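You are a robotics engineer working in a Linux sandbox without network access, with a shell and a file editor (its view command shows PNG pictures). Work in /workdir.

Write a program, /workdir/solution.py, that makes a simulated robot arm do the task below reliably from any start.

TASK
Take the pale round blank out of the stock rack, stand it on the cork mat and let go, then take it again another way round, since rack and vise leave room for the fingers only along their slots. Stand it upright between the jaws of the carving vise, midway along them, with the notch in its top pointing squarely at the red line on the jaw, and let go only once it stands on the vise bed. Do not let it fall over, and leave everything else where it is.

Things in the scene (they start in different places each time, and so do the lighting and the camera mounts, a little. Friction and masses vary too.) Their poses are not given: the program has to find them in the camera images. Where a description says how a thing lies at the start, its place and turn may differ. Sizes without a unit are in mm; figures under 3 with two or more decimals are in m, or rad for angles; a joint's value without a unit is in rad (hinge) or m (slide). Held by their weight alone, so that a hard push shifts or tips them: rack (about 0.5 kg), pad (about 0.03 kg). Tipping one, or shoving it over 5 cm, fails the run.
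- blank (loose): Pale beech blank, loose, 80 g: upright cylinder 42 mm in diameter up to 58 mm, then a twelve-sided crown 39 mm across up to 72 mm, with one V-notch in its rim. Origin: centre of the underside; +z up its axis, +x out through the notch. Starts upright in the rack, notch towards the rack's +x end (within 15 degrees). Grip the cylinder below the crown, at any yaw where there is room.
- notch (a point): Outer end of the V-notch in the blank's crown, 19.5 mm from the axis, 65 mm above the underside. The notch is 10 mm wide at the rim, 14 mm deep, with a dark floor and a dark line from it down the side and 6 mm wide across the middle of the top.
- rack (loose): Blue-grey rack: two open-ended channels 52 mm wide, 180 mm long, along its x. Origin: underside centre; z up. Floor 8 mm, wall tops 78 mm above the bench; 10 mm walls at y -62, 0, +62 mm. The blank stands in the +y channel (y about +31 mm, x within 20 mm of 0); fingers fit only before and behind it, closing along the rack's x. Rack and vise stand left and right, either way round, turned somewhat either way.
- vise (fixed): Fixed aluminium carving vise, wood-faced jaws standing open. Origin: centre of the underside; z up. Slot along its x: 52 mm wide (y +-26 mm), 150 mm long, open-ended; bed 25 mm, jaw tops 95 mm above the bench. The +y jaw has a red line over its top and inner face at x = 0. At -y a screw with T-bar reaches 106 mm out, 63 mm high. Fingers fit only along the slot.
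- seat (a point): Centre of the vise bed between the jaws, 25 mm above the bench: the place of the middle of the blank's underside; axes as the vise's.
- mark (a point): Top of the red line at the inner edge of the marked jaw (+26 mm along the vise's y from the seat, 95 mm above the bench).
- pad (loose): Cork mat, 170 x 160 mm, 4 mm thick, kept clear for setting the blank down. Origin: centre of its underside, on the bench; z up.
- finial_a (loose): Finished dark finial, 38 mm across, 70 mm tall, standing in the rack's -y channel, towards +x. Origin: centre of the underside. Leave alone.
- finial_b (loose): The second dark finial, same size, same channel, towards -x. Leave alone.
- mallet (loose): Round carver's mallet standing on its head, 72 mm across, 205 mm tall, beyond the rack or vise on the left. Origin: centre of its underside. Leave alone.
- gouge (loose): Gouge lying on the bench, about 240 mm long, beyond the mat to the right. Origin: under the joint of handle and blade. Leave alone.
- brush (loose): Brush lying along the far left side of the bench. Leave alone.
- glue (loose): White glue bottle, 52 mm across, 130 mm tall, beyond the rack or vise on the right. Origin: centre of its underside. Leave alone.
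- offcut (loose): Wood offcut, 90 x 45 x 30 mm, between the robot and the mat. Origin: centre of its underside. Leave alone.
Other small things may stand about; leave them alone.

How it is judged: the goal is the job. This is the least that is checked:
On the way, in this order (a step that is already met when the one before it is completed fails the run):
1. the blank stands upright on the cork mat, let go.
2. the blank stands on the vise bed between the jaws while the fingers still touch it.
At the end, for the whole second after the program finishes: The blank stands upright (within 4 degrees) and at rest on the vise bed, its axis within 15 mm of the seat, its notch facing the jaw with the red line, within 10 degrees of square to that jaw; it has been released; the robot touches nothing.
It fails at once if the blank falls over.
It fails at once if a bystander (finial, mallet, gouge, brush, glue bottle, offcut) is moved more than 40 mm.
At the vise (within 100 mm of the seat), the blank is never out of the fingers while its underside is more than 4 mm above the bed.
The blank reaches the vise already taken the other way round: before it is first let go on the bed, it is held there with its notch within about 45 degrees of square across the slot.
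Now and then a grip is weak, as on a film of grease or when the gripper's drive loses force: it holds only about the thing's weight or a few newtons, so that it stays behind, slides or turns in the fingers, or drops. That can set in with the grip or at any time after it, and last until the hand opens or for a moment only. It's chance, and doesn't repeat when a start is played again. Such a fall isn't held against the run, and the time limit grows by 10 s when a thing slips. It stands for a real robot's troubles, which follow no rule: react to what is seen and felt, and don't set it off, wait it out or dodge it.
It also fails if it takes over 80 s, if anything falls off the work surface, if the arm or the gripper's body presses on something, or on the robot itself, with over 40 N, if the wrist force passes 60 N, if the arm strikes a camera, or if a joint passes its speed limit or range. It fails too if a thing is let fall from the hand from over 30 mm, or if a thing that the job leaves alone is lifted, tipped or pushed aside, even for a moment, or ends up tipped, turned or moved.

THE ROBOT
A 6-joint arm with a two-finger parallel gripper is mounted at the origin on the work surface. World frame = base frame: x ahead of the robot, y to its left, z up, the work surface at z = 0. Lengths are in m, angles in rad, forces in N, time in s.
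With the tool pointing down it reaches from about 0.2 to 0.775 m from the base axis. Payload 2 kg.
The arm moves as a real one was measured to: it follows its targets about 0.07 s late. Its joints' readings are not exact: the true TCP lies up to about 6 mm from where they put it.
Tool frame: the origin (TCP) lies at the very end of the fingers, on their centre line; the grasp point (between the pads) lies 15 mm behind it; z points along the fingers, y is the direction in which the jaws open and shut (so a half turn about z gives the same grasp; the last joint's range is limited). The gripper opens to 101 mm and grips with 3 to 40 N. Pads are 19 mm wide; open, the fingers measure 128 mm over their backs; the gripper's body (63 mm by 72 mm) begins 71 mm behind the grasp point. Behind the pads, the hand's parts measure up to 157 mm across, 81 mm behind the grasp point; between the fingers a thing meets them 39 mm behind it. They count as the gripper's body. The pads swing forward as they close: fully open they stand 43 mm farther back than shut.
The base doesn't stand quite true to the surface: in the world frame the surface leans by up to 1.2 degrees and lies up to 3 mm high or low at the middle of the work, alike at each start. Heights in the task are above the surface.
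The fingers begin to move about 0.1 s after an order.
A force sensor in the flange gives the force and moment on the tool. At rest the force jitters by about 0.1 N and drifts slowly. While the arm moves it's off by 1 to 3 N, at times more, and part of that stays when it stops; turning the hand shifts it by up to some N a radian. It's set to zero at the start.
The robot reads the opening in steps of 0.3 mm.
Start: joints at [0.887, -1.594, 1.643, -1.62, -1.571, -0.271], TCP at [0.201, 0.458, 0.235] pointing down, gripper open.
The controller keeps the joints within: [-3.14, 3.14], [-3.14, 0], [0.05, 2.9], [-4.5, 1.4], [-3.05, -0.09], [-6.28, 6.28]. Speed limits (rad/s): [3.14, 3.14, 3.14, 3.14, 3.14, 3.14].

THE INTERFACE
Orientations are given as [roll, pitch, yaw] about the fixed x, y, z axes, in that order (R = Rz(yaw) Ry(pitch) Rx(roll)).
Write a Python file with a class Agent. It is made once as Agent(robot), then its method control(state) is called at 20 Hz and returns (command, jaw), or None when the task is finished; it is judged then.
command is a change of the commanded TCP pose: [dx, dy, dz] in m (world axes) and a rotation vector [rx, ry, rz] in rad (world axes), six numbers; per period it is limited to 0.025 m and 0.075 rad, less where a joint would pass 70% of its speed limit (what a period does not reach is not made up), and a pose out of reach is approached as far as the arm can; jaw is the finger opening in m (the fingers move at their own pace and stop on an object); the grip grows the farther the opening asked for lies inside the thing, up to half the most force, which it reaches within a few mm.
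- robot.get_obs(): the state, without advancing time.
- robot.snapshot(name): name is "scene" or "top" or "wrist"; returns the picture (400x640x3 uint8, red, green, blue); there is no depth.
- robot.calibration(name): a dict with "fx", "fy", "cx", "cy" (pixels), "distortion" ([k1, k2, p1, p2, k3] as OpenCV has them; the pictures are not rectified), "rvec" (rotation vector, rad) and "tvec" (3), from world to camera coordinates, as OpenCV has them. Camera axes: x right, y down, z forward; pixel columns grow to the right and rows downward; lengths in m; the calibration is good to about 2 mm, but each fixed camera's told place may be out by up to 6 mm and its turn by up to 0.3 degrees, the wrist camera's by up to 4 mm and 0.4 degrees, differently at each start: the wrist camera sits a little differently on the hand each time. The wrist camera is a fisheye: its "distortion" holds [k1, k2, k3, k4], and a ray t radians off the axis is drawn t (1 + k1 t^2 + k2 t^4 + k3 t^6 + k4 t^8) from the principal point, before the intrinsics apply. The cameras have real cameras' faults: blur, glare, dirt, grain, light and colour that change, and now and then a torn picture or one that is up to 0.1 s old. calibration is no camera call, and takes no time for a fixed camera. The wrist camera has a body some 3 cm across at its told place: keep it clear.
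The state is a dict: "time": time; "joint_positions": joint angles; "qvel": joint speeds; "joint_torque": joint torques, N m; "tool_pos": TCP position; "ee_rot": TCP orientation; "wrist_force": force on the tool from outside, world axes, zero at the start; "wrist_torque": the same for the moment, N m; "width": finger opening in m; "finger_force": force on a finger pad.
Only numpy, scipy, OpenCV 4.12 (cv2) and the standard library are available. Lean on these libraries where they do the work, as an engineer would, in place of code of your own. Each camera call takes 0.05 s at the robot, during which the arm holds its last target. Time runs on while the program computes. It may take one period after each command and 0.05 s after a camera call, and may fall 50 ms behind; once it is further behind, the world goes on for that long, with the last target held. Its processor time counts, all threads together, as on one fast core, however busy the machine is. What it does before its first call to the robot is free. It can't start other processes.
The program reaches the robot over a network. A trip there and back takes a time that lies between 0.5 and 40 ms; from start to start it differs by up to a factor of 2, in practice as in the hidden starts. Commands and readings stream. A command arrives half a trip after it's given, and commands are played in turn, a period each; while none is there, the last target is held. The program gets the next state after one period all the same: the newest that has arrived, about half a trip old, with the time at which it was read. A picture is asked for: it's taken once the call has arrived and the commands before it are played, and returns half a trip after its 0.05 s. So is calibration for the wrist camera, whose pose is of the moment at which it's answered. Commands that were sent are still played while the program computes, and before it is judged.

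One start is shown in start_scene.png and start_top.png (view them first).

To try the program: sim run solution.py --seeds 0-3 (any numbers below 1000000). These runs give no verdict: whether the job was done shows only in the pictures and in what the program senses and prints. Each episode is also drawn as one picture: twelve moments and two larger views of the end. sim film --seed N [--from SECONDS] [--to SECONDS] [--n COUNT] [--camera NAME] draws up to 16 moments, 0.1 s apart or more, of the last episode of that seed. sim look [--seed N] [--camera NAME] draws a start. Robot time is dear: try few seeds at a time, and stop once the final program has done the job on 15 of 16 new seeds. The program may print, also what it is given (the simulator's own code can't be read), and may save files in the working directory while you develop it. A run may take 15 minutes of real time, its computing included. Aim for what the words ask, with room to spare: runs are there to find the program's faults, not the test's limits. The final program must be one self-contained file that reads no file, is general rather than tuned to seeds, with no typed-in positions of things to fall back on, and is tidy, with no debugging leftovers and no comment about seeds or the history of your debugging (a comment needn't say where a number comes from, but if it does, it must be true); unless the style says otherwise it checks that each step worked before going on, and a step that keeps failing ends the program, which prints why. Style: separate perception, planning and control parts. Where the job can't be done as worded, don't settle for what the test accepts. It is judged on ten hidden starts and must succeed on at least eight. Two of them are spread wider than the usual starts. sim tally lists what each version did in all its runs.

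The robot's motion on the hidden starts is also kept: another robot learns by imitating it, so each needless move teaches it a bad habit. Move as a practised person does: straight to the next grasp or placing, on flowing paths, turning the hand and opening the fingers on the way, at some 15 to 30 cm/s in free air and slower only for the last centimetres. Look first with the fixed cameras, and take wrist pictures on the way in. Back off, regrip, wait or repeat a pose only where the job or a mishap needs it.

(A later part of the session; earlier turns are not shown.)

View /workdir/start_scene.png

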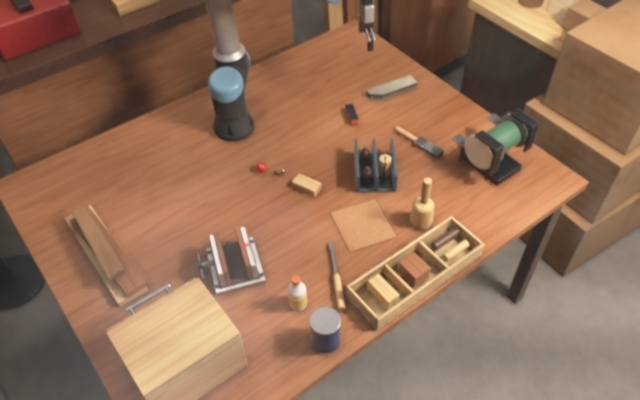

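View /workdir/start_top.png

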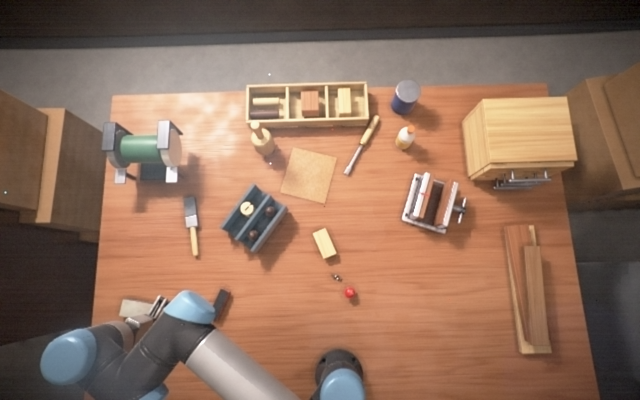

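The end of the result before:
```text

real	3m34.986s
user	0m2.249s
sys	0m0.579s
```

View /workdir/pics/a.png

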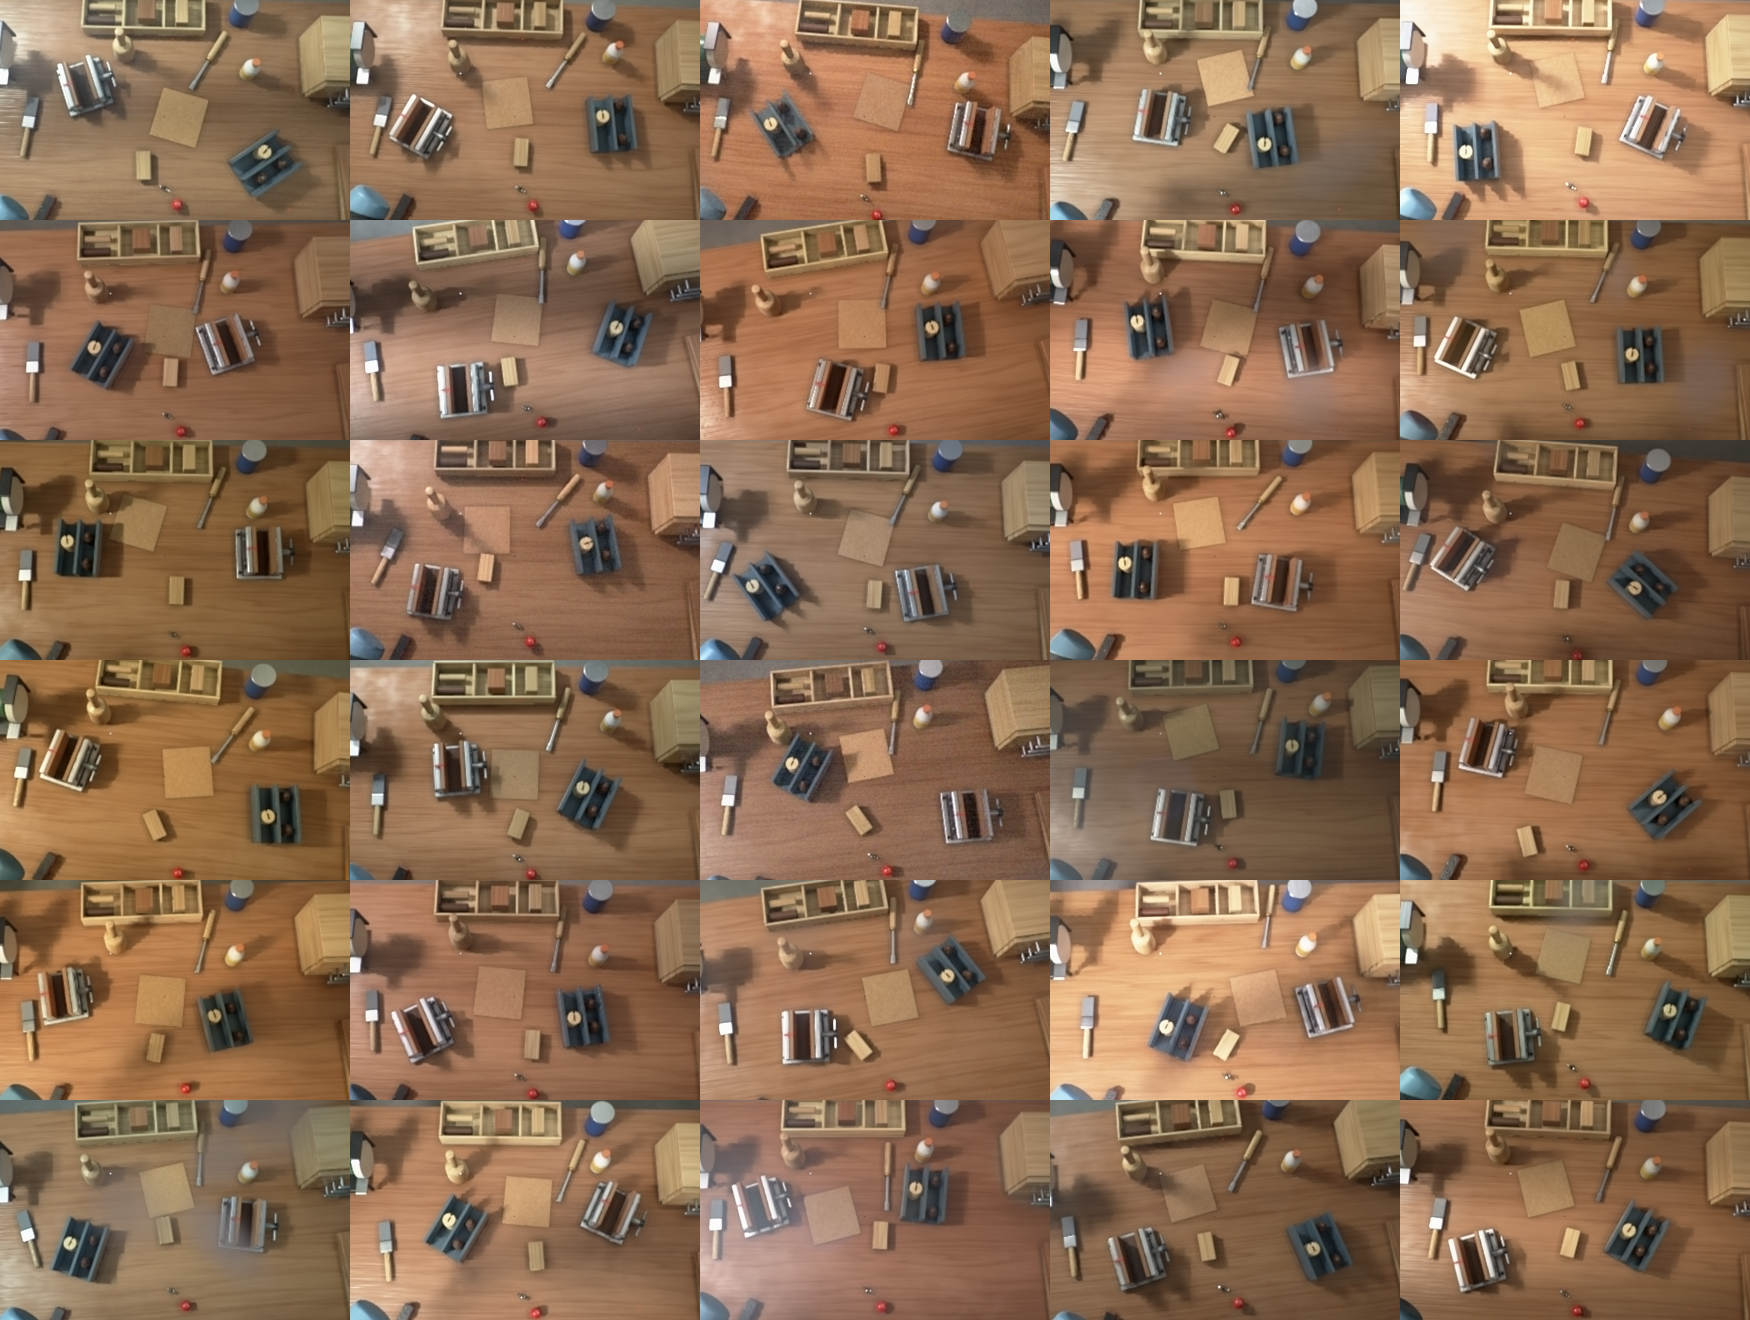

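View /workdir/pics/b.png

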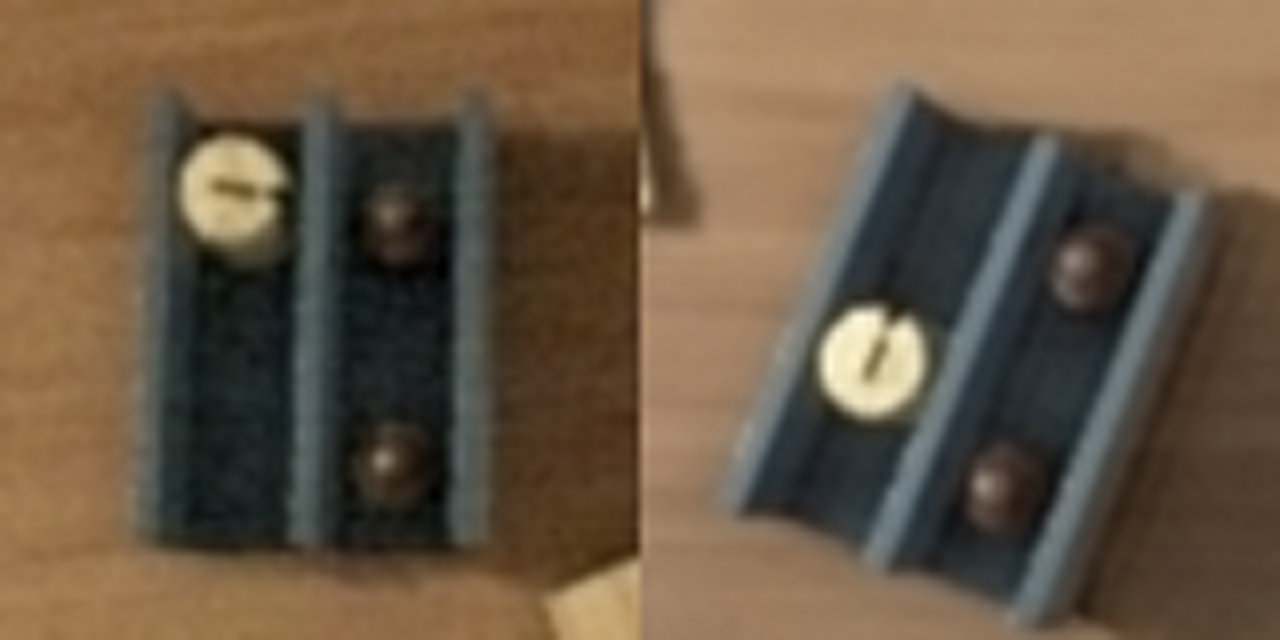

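```bash
cd /workdir; cat > dev/px.py <<'E'
import pickle,cv2,numpy as np
from scipy.spatial.transform import Rotation as R
d=pickle.load(open('data/start0.pkl','rb'));c=d['top_cal']
K=np.array([[c['fx'],0,c['cx']],[0,c['fy'],c['cy']],[0,0,1]]);Rm=R.from_rotvec(c['rvec']).as_matrix();C=-Rm.T@c['tvec']
def bp(u,v,z):
    p=cv2.undistortPoints(np.array([[[190+(u+.5)/4-.5,100+(v+.5)/4-.5]]]),K,c['distortion'])[0,0];r=Rm.T@np.r_[p,1];return C+r*(z-C[2])/r[2]
for n,a in dict(mark=(165,500,.095),j1=(198,413,.095),j2=(102,585,.095),blank=(888,298,.08),w1=(918,220,.078),w2=(935,432,.078),mat=(545,498,.004),mallet=(108,130,.205)).items():print(n,bp(*a).round(4))
E
python3 dev/px.py
```

```text
mark [0.4883 0.2912 0.095 ]
j1 [0.5559 0.2673 0.095 ]
j2 [0.4243 0.3376 0.095 ]
blank [ 0.6379 -0.2775  0.08  ]
w1 [ 0.7034 -0.3076  0.078 ]
w2 [ 0.5287 -0.306   0.078 ]
mat [ 0.4965 -0.0006  0.004 ]
mallet [0.7457 0.3136 0.205 ]
```

```bash
cd /workdir; cat > dev/explore.py <<'E'
import numpy as np, cv2, pickle
from scipy.spatial.transform import Rotation as R
D=np.radians
class Agent:
    def __init__(s, robot):
        s.r=robot; s.st=robot.get_obs(); s.p=s.st['tool_pos'].copy(); s.yaw=s.st['ee_rot'][2]; s.jaw=.101
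        s.shots=[]; s.log=[]; s.g=s.run()
    def control(s,st):
        s.st=st; s.log.append((st,s.p.copy(),s.yaw,s.jaw))
        c=next(s.g,None)
        if c is None:
            pickle.dump((s.shots,s.log),open('/workdir/data/explore0.pkl','wb')); return None
        s.p=s.p+c[:3]; s.yaw+=c[5]
        return c,s.jaw
    def move(s,p,yaw=None,v=.3):
        d=np.r_[np.array(p)-s.p,0,0,0 if yaw is None else yaw-s.yaw]
        n=int(max(np.linalg.norm(d[:3])/v,abs(d[5])/.85,.3)*20)+1
        u=(1-np.cos(np.linspace(0,np.pi,n+1)))/2
        for k in np.diff(u): yield d*k
    def wait(s,n):
        for _ in range(n): yield np.zeros(6)
    def shot(s,name):
        yield from s.wait(4)
        s.shots.append((name,s.r.snapshot('wrist'),s.r.calibration('wrist'),s.st))
    def touch(s,name,th=4):
        yield from s.wait(4)
        f0=s.st['wrist_force'][2]
        for _ in range(70):
            if s.st['wrist_force'][2]-f0>th: break
            yield np.array([0,0,-.0005,0,0,0])
        print(name,s.st['tool_pos'].round(4),s.p.round(4),s.st['wrist_force'].round(1),s.st['width'])
        yield from s.wait(2)
        print('   ',s.st['tool_pos'].round(4),s.st['wrist_force'].round(1))
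        yield np.array([0,0,.003,0,0,0])
    def run(s):
        V=np.array([.476,.268,0]);z=np.array([0,0,1.])
        s.jaw=.07
        yield from s.move(V+.2*z,D(62)); yield from s.shot('v62_200')
        yield from s.move(V+.12*z); yield from s.shot('v62_120')
        yield from s.move(V+.12*z,D(-28)); yield from s.shot('v-28_120')
        yield from s.move(V+.12*z,D(-118)); yield from s.shot('v-118_120')
        yield from s.move(V+.2*z); yield from s.shot('v-118_200')
        s.jaw=0
        for p in ([.33,.15],[.65,.1],[.4965,0]):
            yield from s.move(np.r_[p,.14],D(-90)); yield from s.move(np.r_[p,.015]); yield from s.touch('bench')
            if p[1]==0:
                yield from s.shot('shut')
                for w in (.042,.07):
                    s.jaw=w; yield from s.wait(10); yield from s.touch('mat');yield from s.shot('w%g'%w)
            yield from s.move(np.r_[p,.14])
        s.jaw=0
        p=[.36,-.3]
        yield from s.move(np.r_[p,.14]); yield from s.move(np.r_[p,.015]); yield from s.touch('bench');yield from s.move(np.r_[p,.14])
        s.jaw=.07
        B=np.array([.6379,-.2775,0])
        for h in (.2,.14,.1):
            yield from s.move(B+h*z); yield from s.shot('b%g'%h)
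E
sim run dev/explore.py --seeds 0; python3 -c "
import pickle,cv2,numpy as np
sh,log=pickle.load(open('data/explore0.pkl','rb'))
ims=[cv2.resize(s[1][90:290,190:450,::-1],None,fx=2.4,fy=2.4,interpolation=cv2.INTER_CUBIC) for s in sh];ims.append(ims[0]*0)
cv2.imwrite('pics/a.png',np.vstack([np.hstack(ims[i:i+3]) for i in range(0,12,3)]))"
```

View /workdir/pics/a.png

```text
seed 0: ran (30.65 s)
  peaks (forces smoothed over 0.04 s; joint_speed as a share of its limit): {'wrist_N': 38.34, 'joint_speed': 0.49}
  printed:
    bench [0.3301 0.15   0.0014] [0.33   0.15   0.0005] [ -6.3 -19.3  19.2] 0.0
        [0.3305 0.15   0.0013] [-14.5 -20.8  37.6]
    bench [ 0.65    0.1    -0.0007] [ 0.65    0.1    -0.0015] [ -2.2 -18.    7.8] 0.0
        [ 0.6502  0.1    -0.0007] [ -5.1 -17.8  12.3]
    bench [ 0.4966 -0.      0.0029] [ 0.4965 -0.      0.002 ] [ -3.3 -17.4  11.2] 0.0
        [ 4.97e-01 -1.00e-04  2.80e-03] [ -4.5 -16.5  17.4]
    mat [ 0.4966 -0.     -0.0025] [ 0.4965 -0.     -0.0035] [ -3.3 -17.2  12.9] 0.042108
        [ 4.969e-01 -1.000e-04 -2.700e-03] [ -4.9 -16.7  20.1]
    mat [ 0.4966 -0.     -0.0121] [ 0.4965 -0.     -0.013 ] [ -2.  -16.2   9.5] 0.07018
        [ 0.4967 -0.     -0.0124] [ -5.8 -15.1  18.5]
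    bench [ 0.36   -0.3    -0.0041] [ 0.36  -0.3   -0.005] [ -3.5 -12.1  18.1] 0.0
        [ 0.3601 -0.3001 -0.0042] [-7.7 -7.2 30. ]
seed 0 drawn, picture: /workdir/pics/film_3_0.png
1 run
```

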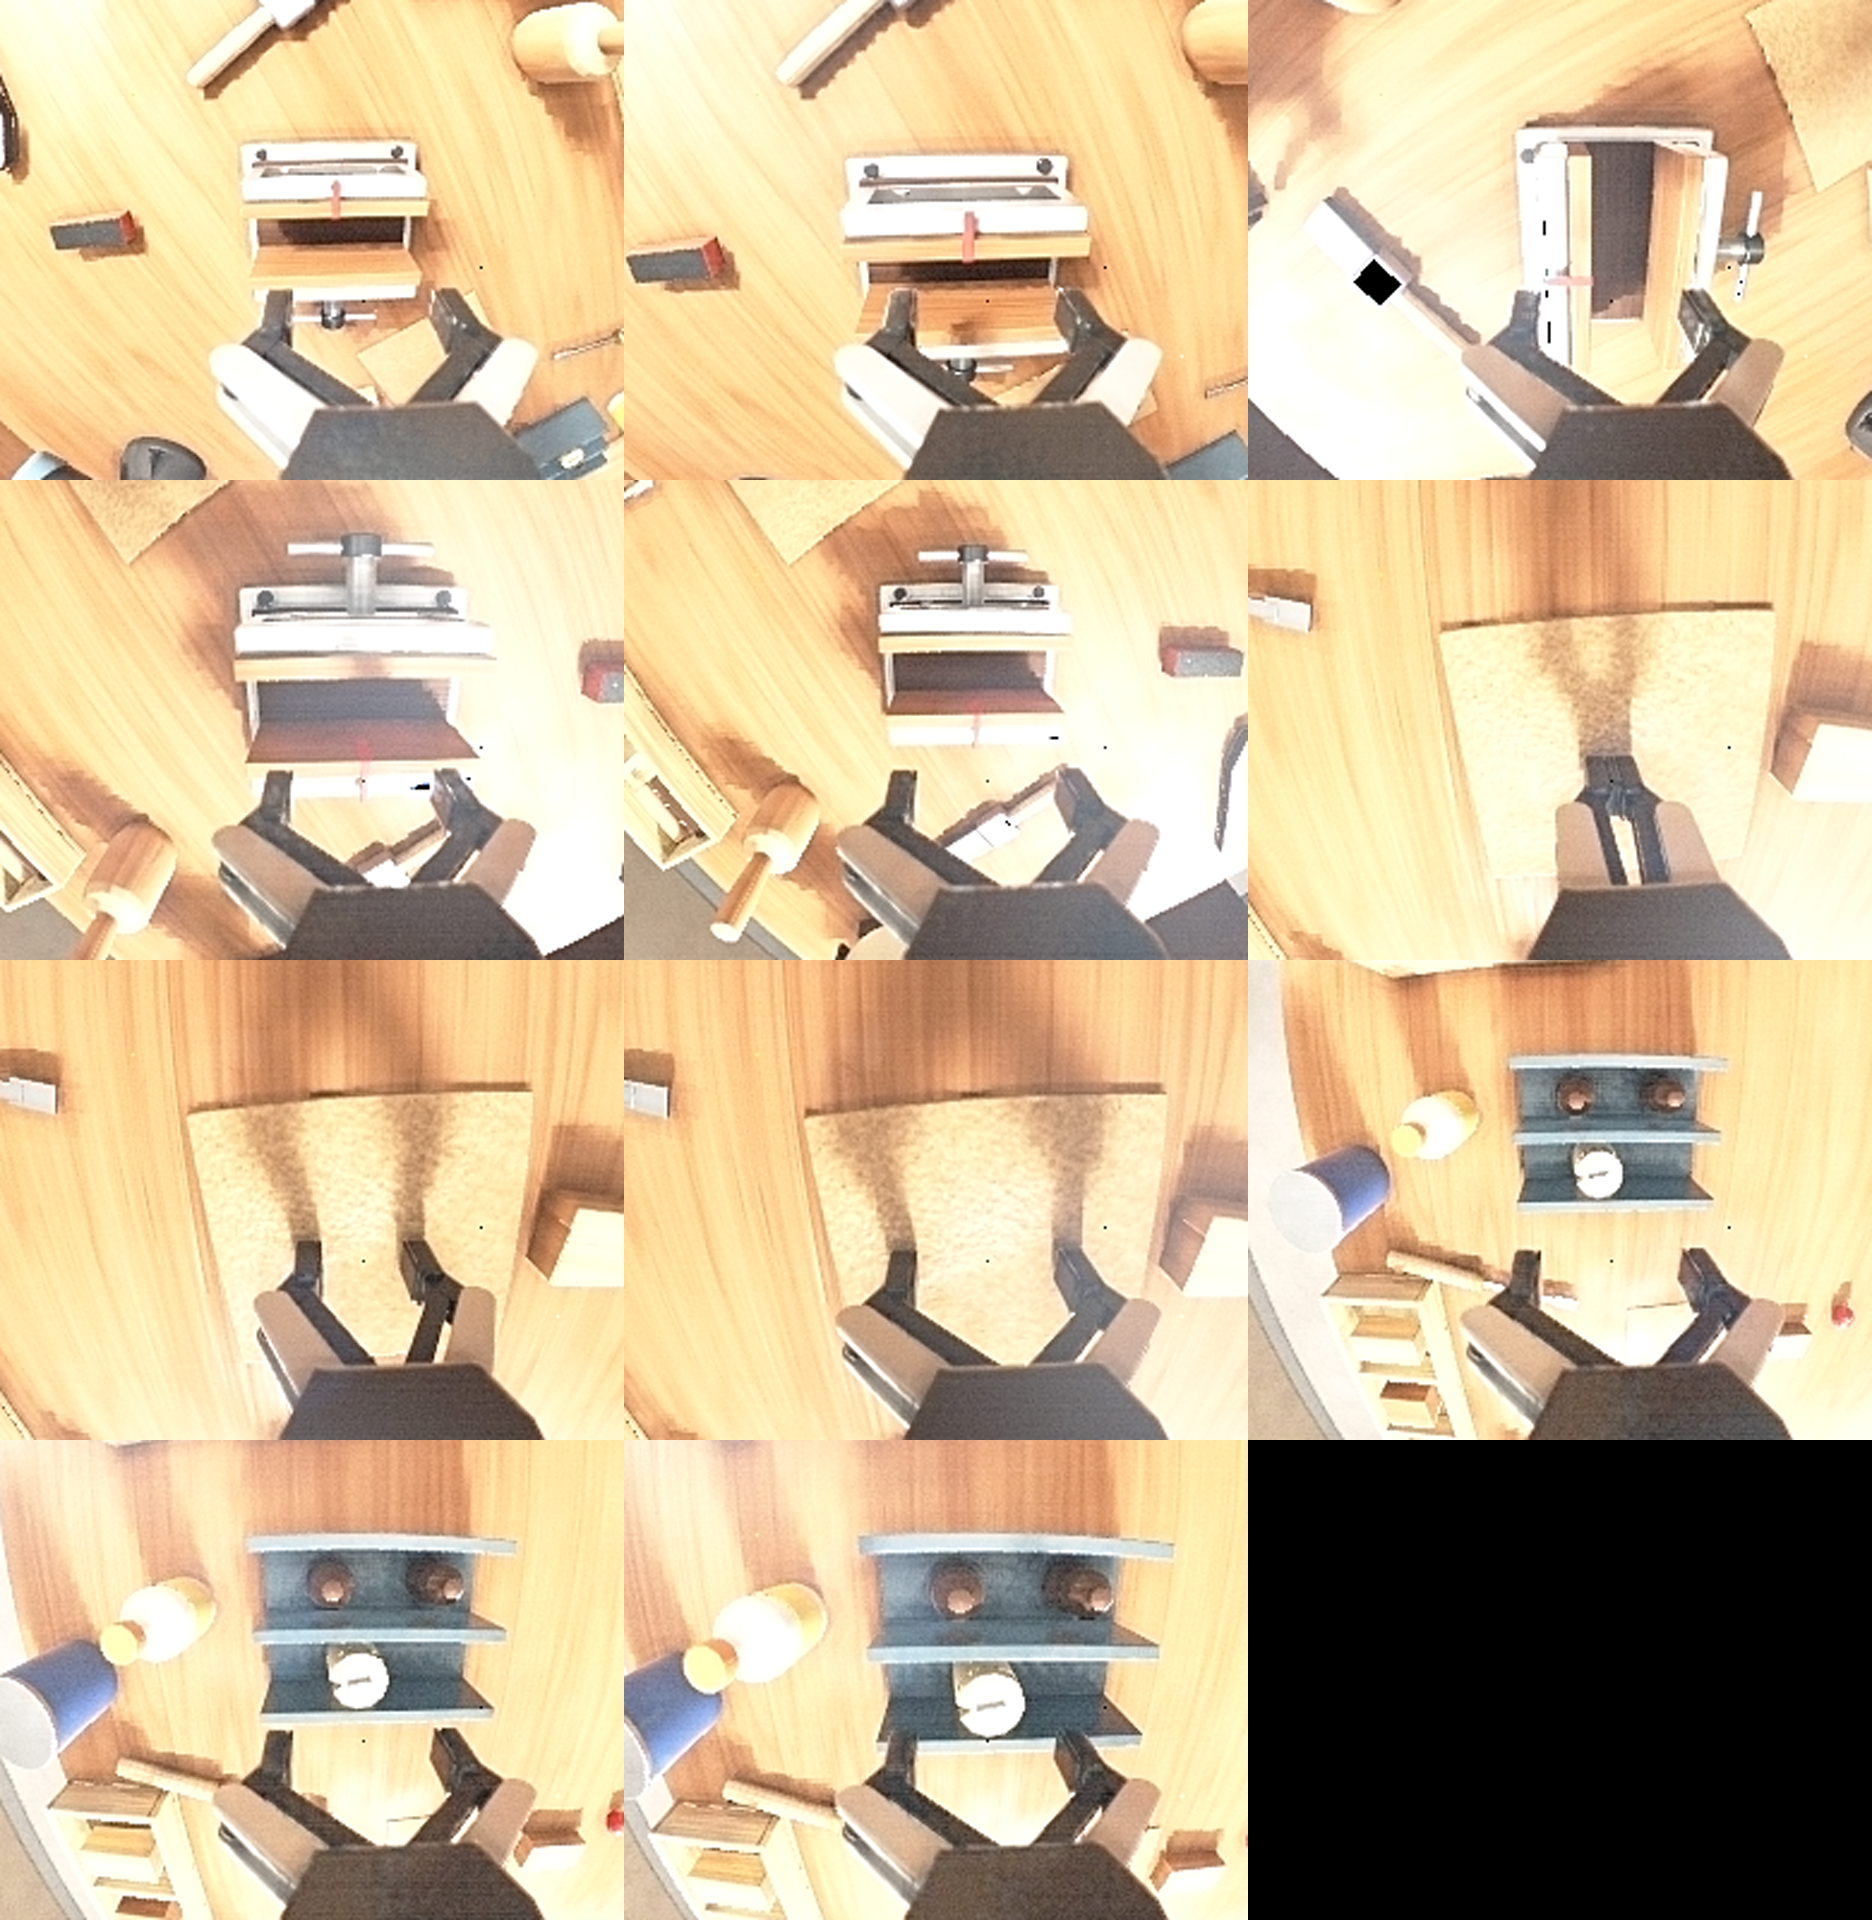

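```bash
cd /workdir; cat > dev/rect.py <<'E'
import pickle,cv2,numpy as np
from scipy.spatial.transform import Rotation as R
sh,log=pickle.load(open('data/explore0.pkl','rb'))
def rect(s,o,yaw,z,h=.11,res=.0004):
    c=s[2];K=np.array([[c['fx'],0,c['cx']],[0,c['fy'],c['cy']],[0,0,1]])
    g=np.arange(-h,h+1e-9,res);X,Y=np.meshgrid(g,-g);P=np.stack([X,Y,X*0+z],-1).reshape(-1,3)@R.from_euler('z',yaw).as_matrix().T+o
    uv=cv2.fisheye.projectPoints(P[None],c['rvec'],c['tvec'],K,c['distortion'])[0].reshape(*X.shape,2).astype('f4')
    im=cv2.remap(s[1][...,::-1].copy(),uv,None,cv2.INTER_CUBIC)
    for k in range(-100,101,10):
        p=int(round((k/1e3+h)/res));L=14 if k%50==0 else 6
        cv2.line(im,(p,0),(p,L),(255,0,0));cv2.line(im,(0,p),(L,p),(255,0,0))
    n=len(g)//2;cv2.drawMarker(im,(n,n),(0,255,0));return im
V=np.array([.476,.268,.002])
ims=[rect(sh[i],V,np.radians(-28),z) for z in(.095,.025,.012) for i in(1,2,3)]
cv2.imwrite('pics/a.png',np.vstack([np.hstack(ims[i:i+3]) for i in range(0,9,3)]))
B=np.array([.6379,-.2775,-.004])
ims=[rect(sh[i],B,0,.08,.04,.00016) for i in(8,9,10)]
cv2.imwrite('pics/b.png',np.hstack(ims))
E
python3 dev/rect.py
```

View /workdir/pics/a.png

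View /workdir/pics/b.png

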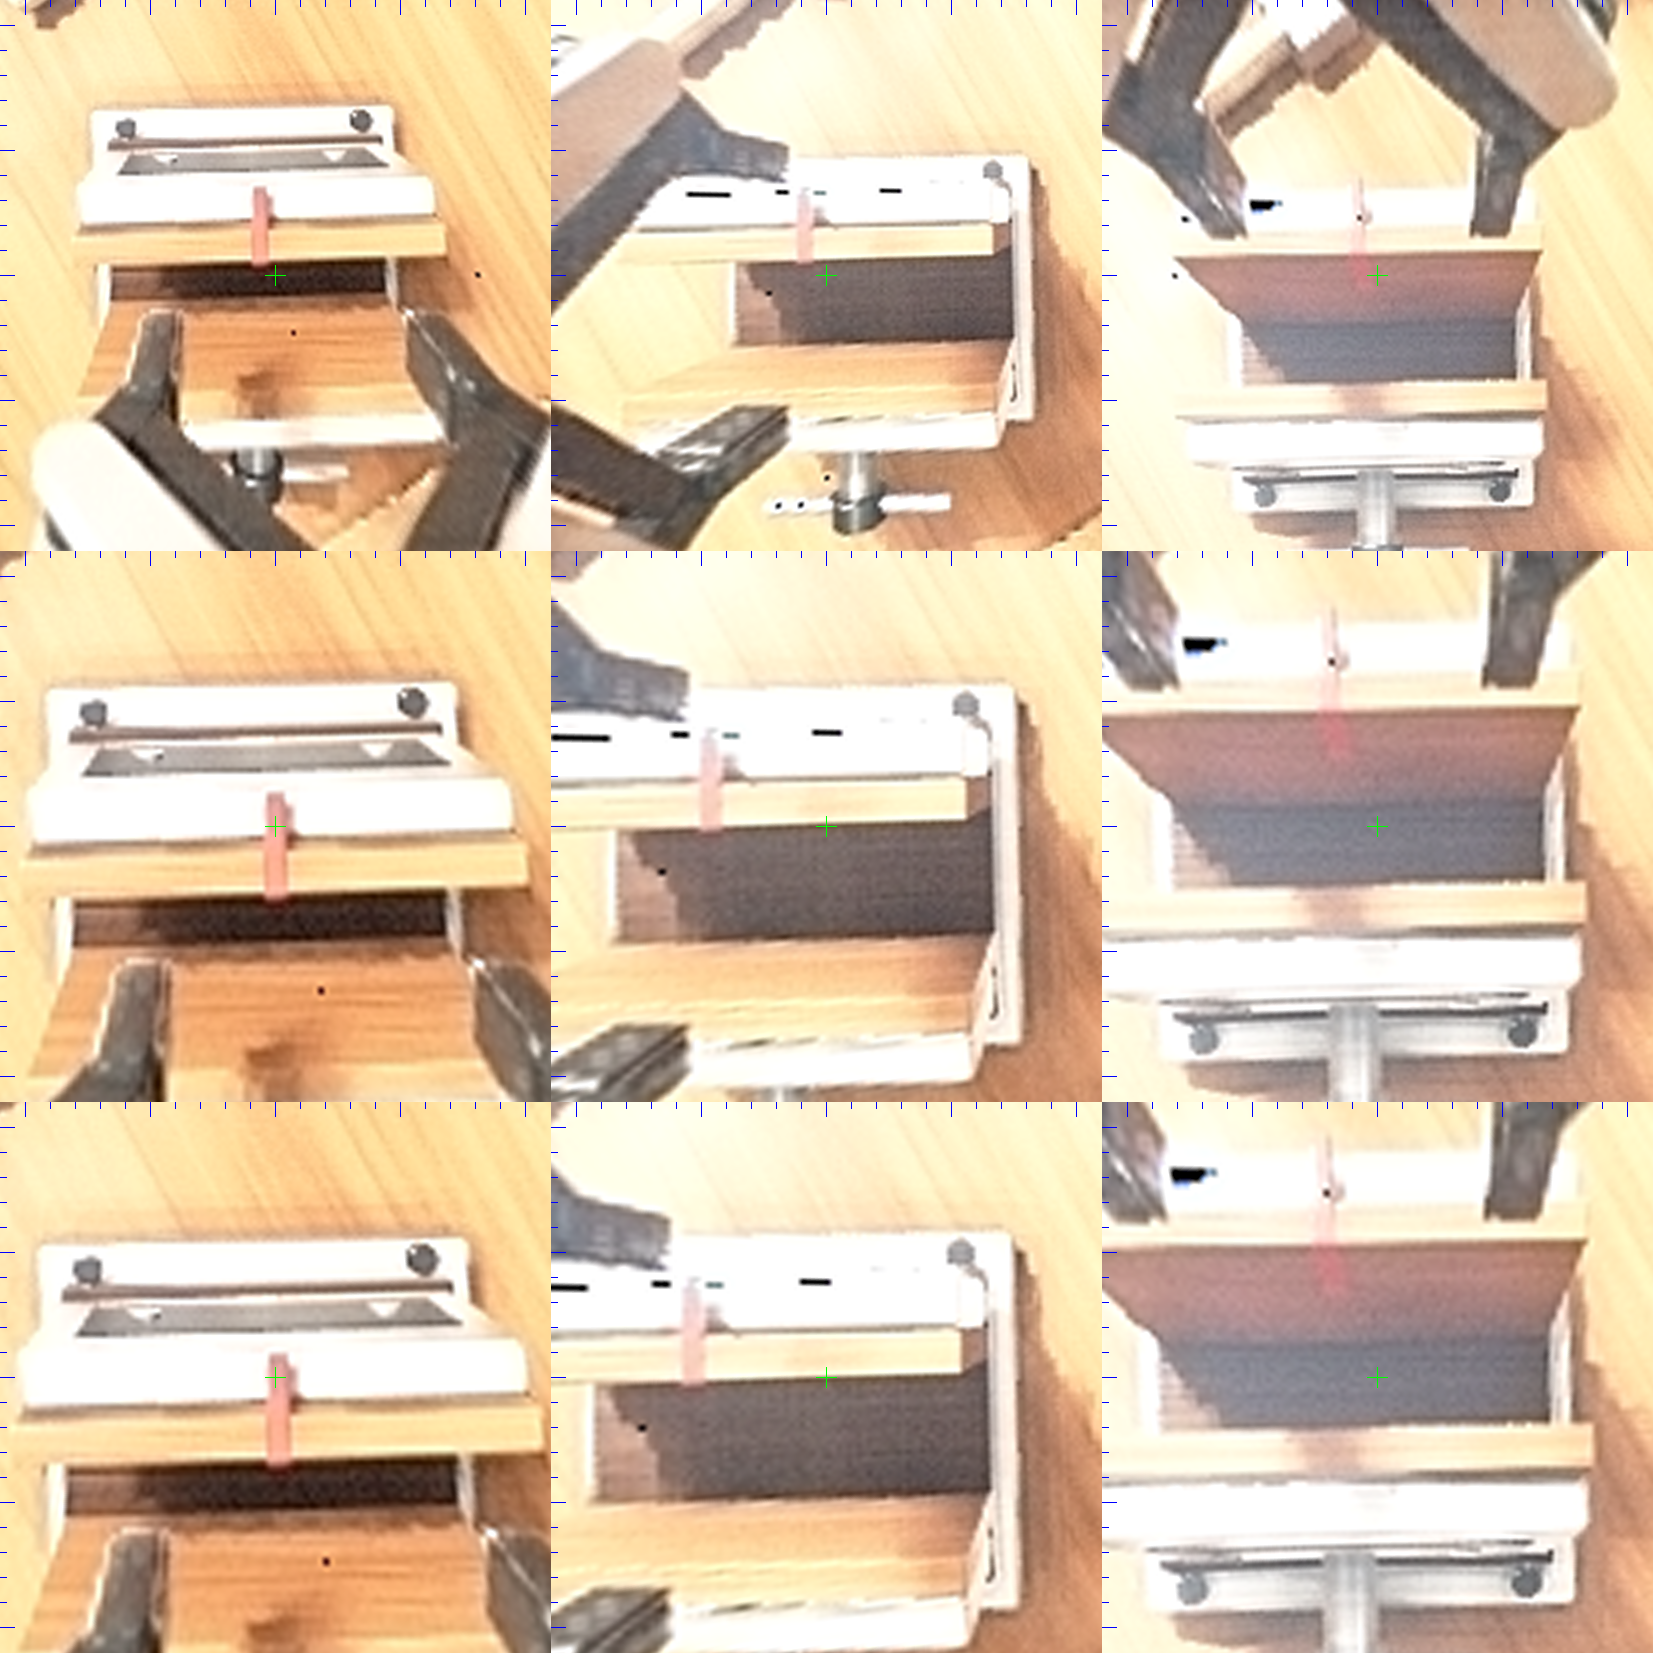

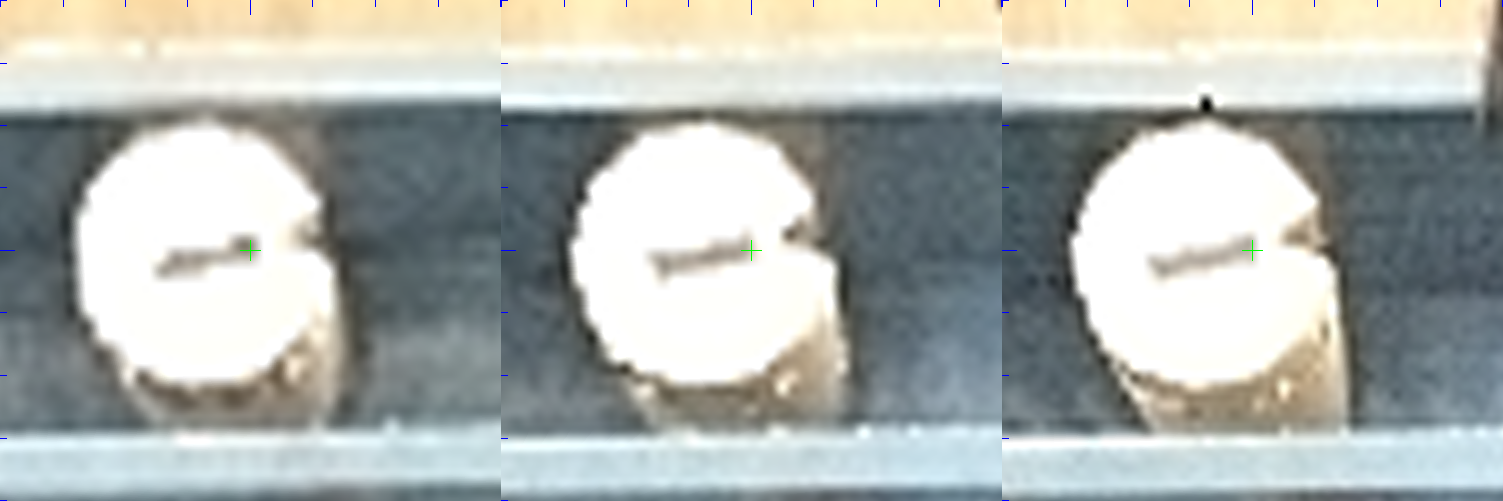

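```bash
cd /workdir; cat > dev/feat.py <<'E'
import cv2,numpy as np
rows=[]
for i in (2,6,8,11,9,13,25,32,41,22):
    im=cv2.imread(f'looks/top_{i}.png')[90:310,160:510]
    L=np.log(cv2.GaussianBlur(im.astype('f4'),(0,0),.8)+8);b,g,r=cv2.split(L)
    fs=[(b+g+r)/3,(b-r)*2,(g-r)*5,(g-.6*r-.4*b)*10]
    rows.append(np.hstack([im]+[cv2.cvtColor(np.clip(128+128*(f-np.median(f)),0,255).astype('u1'),cv2.COLOR_GRAY2BGR) for f in fs]))
cv2.imwrite('pics/a.png',np.vstack(rows))
E
python3 dev/feat.py
```

View /workdir/pics/a.png

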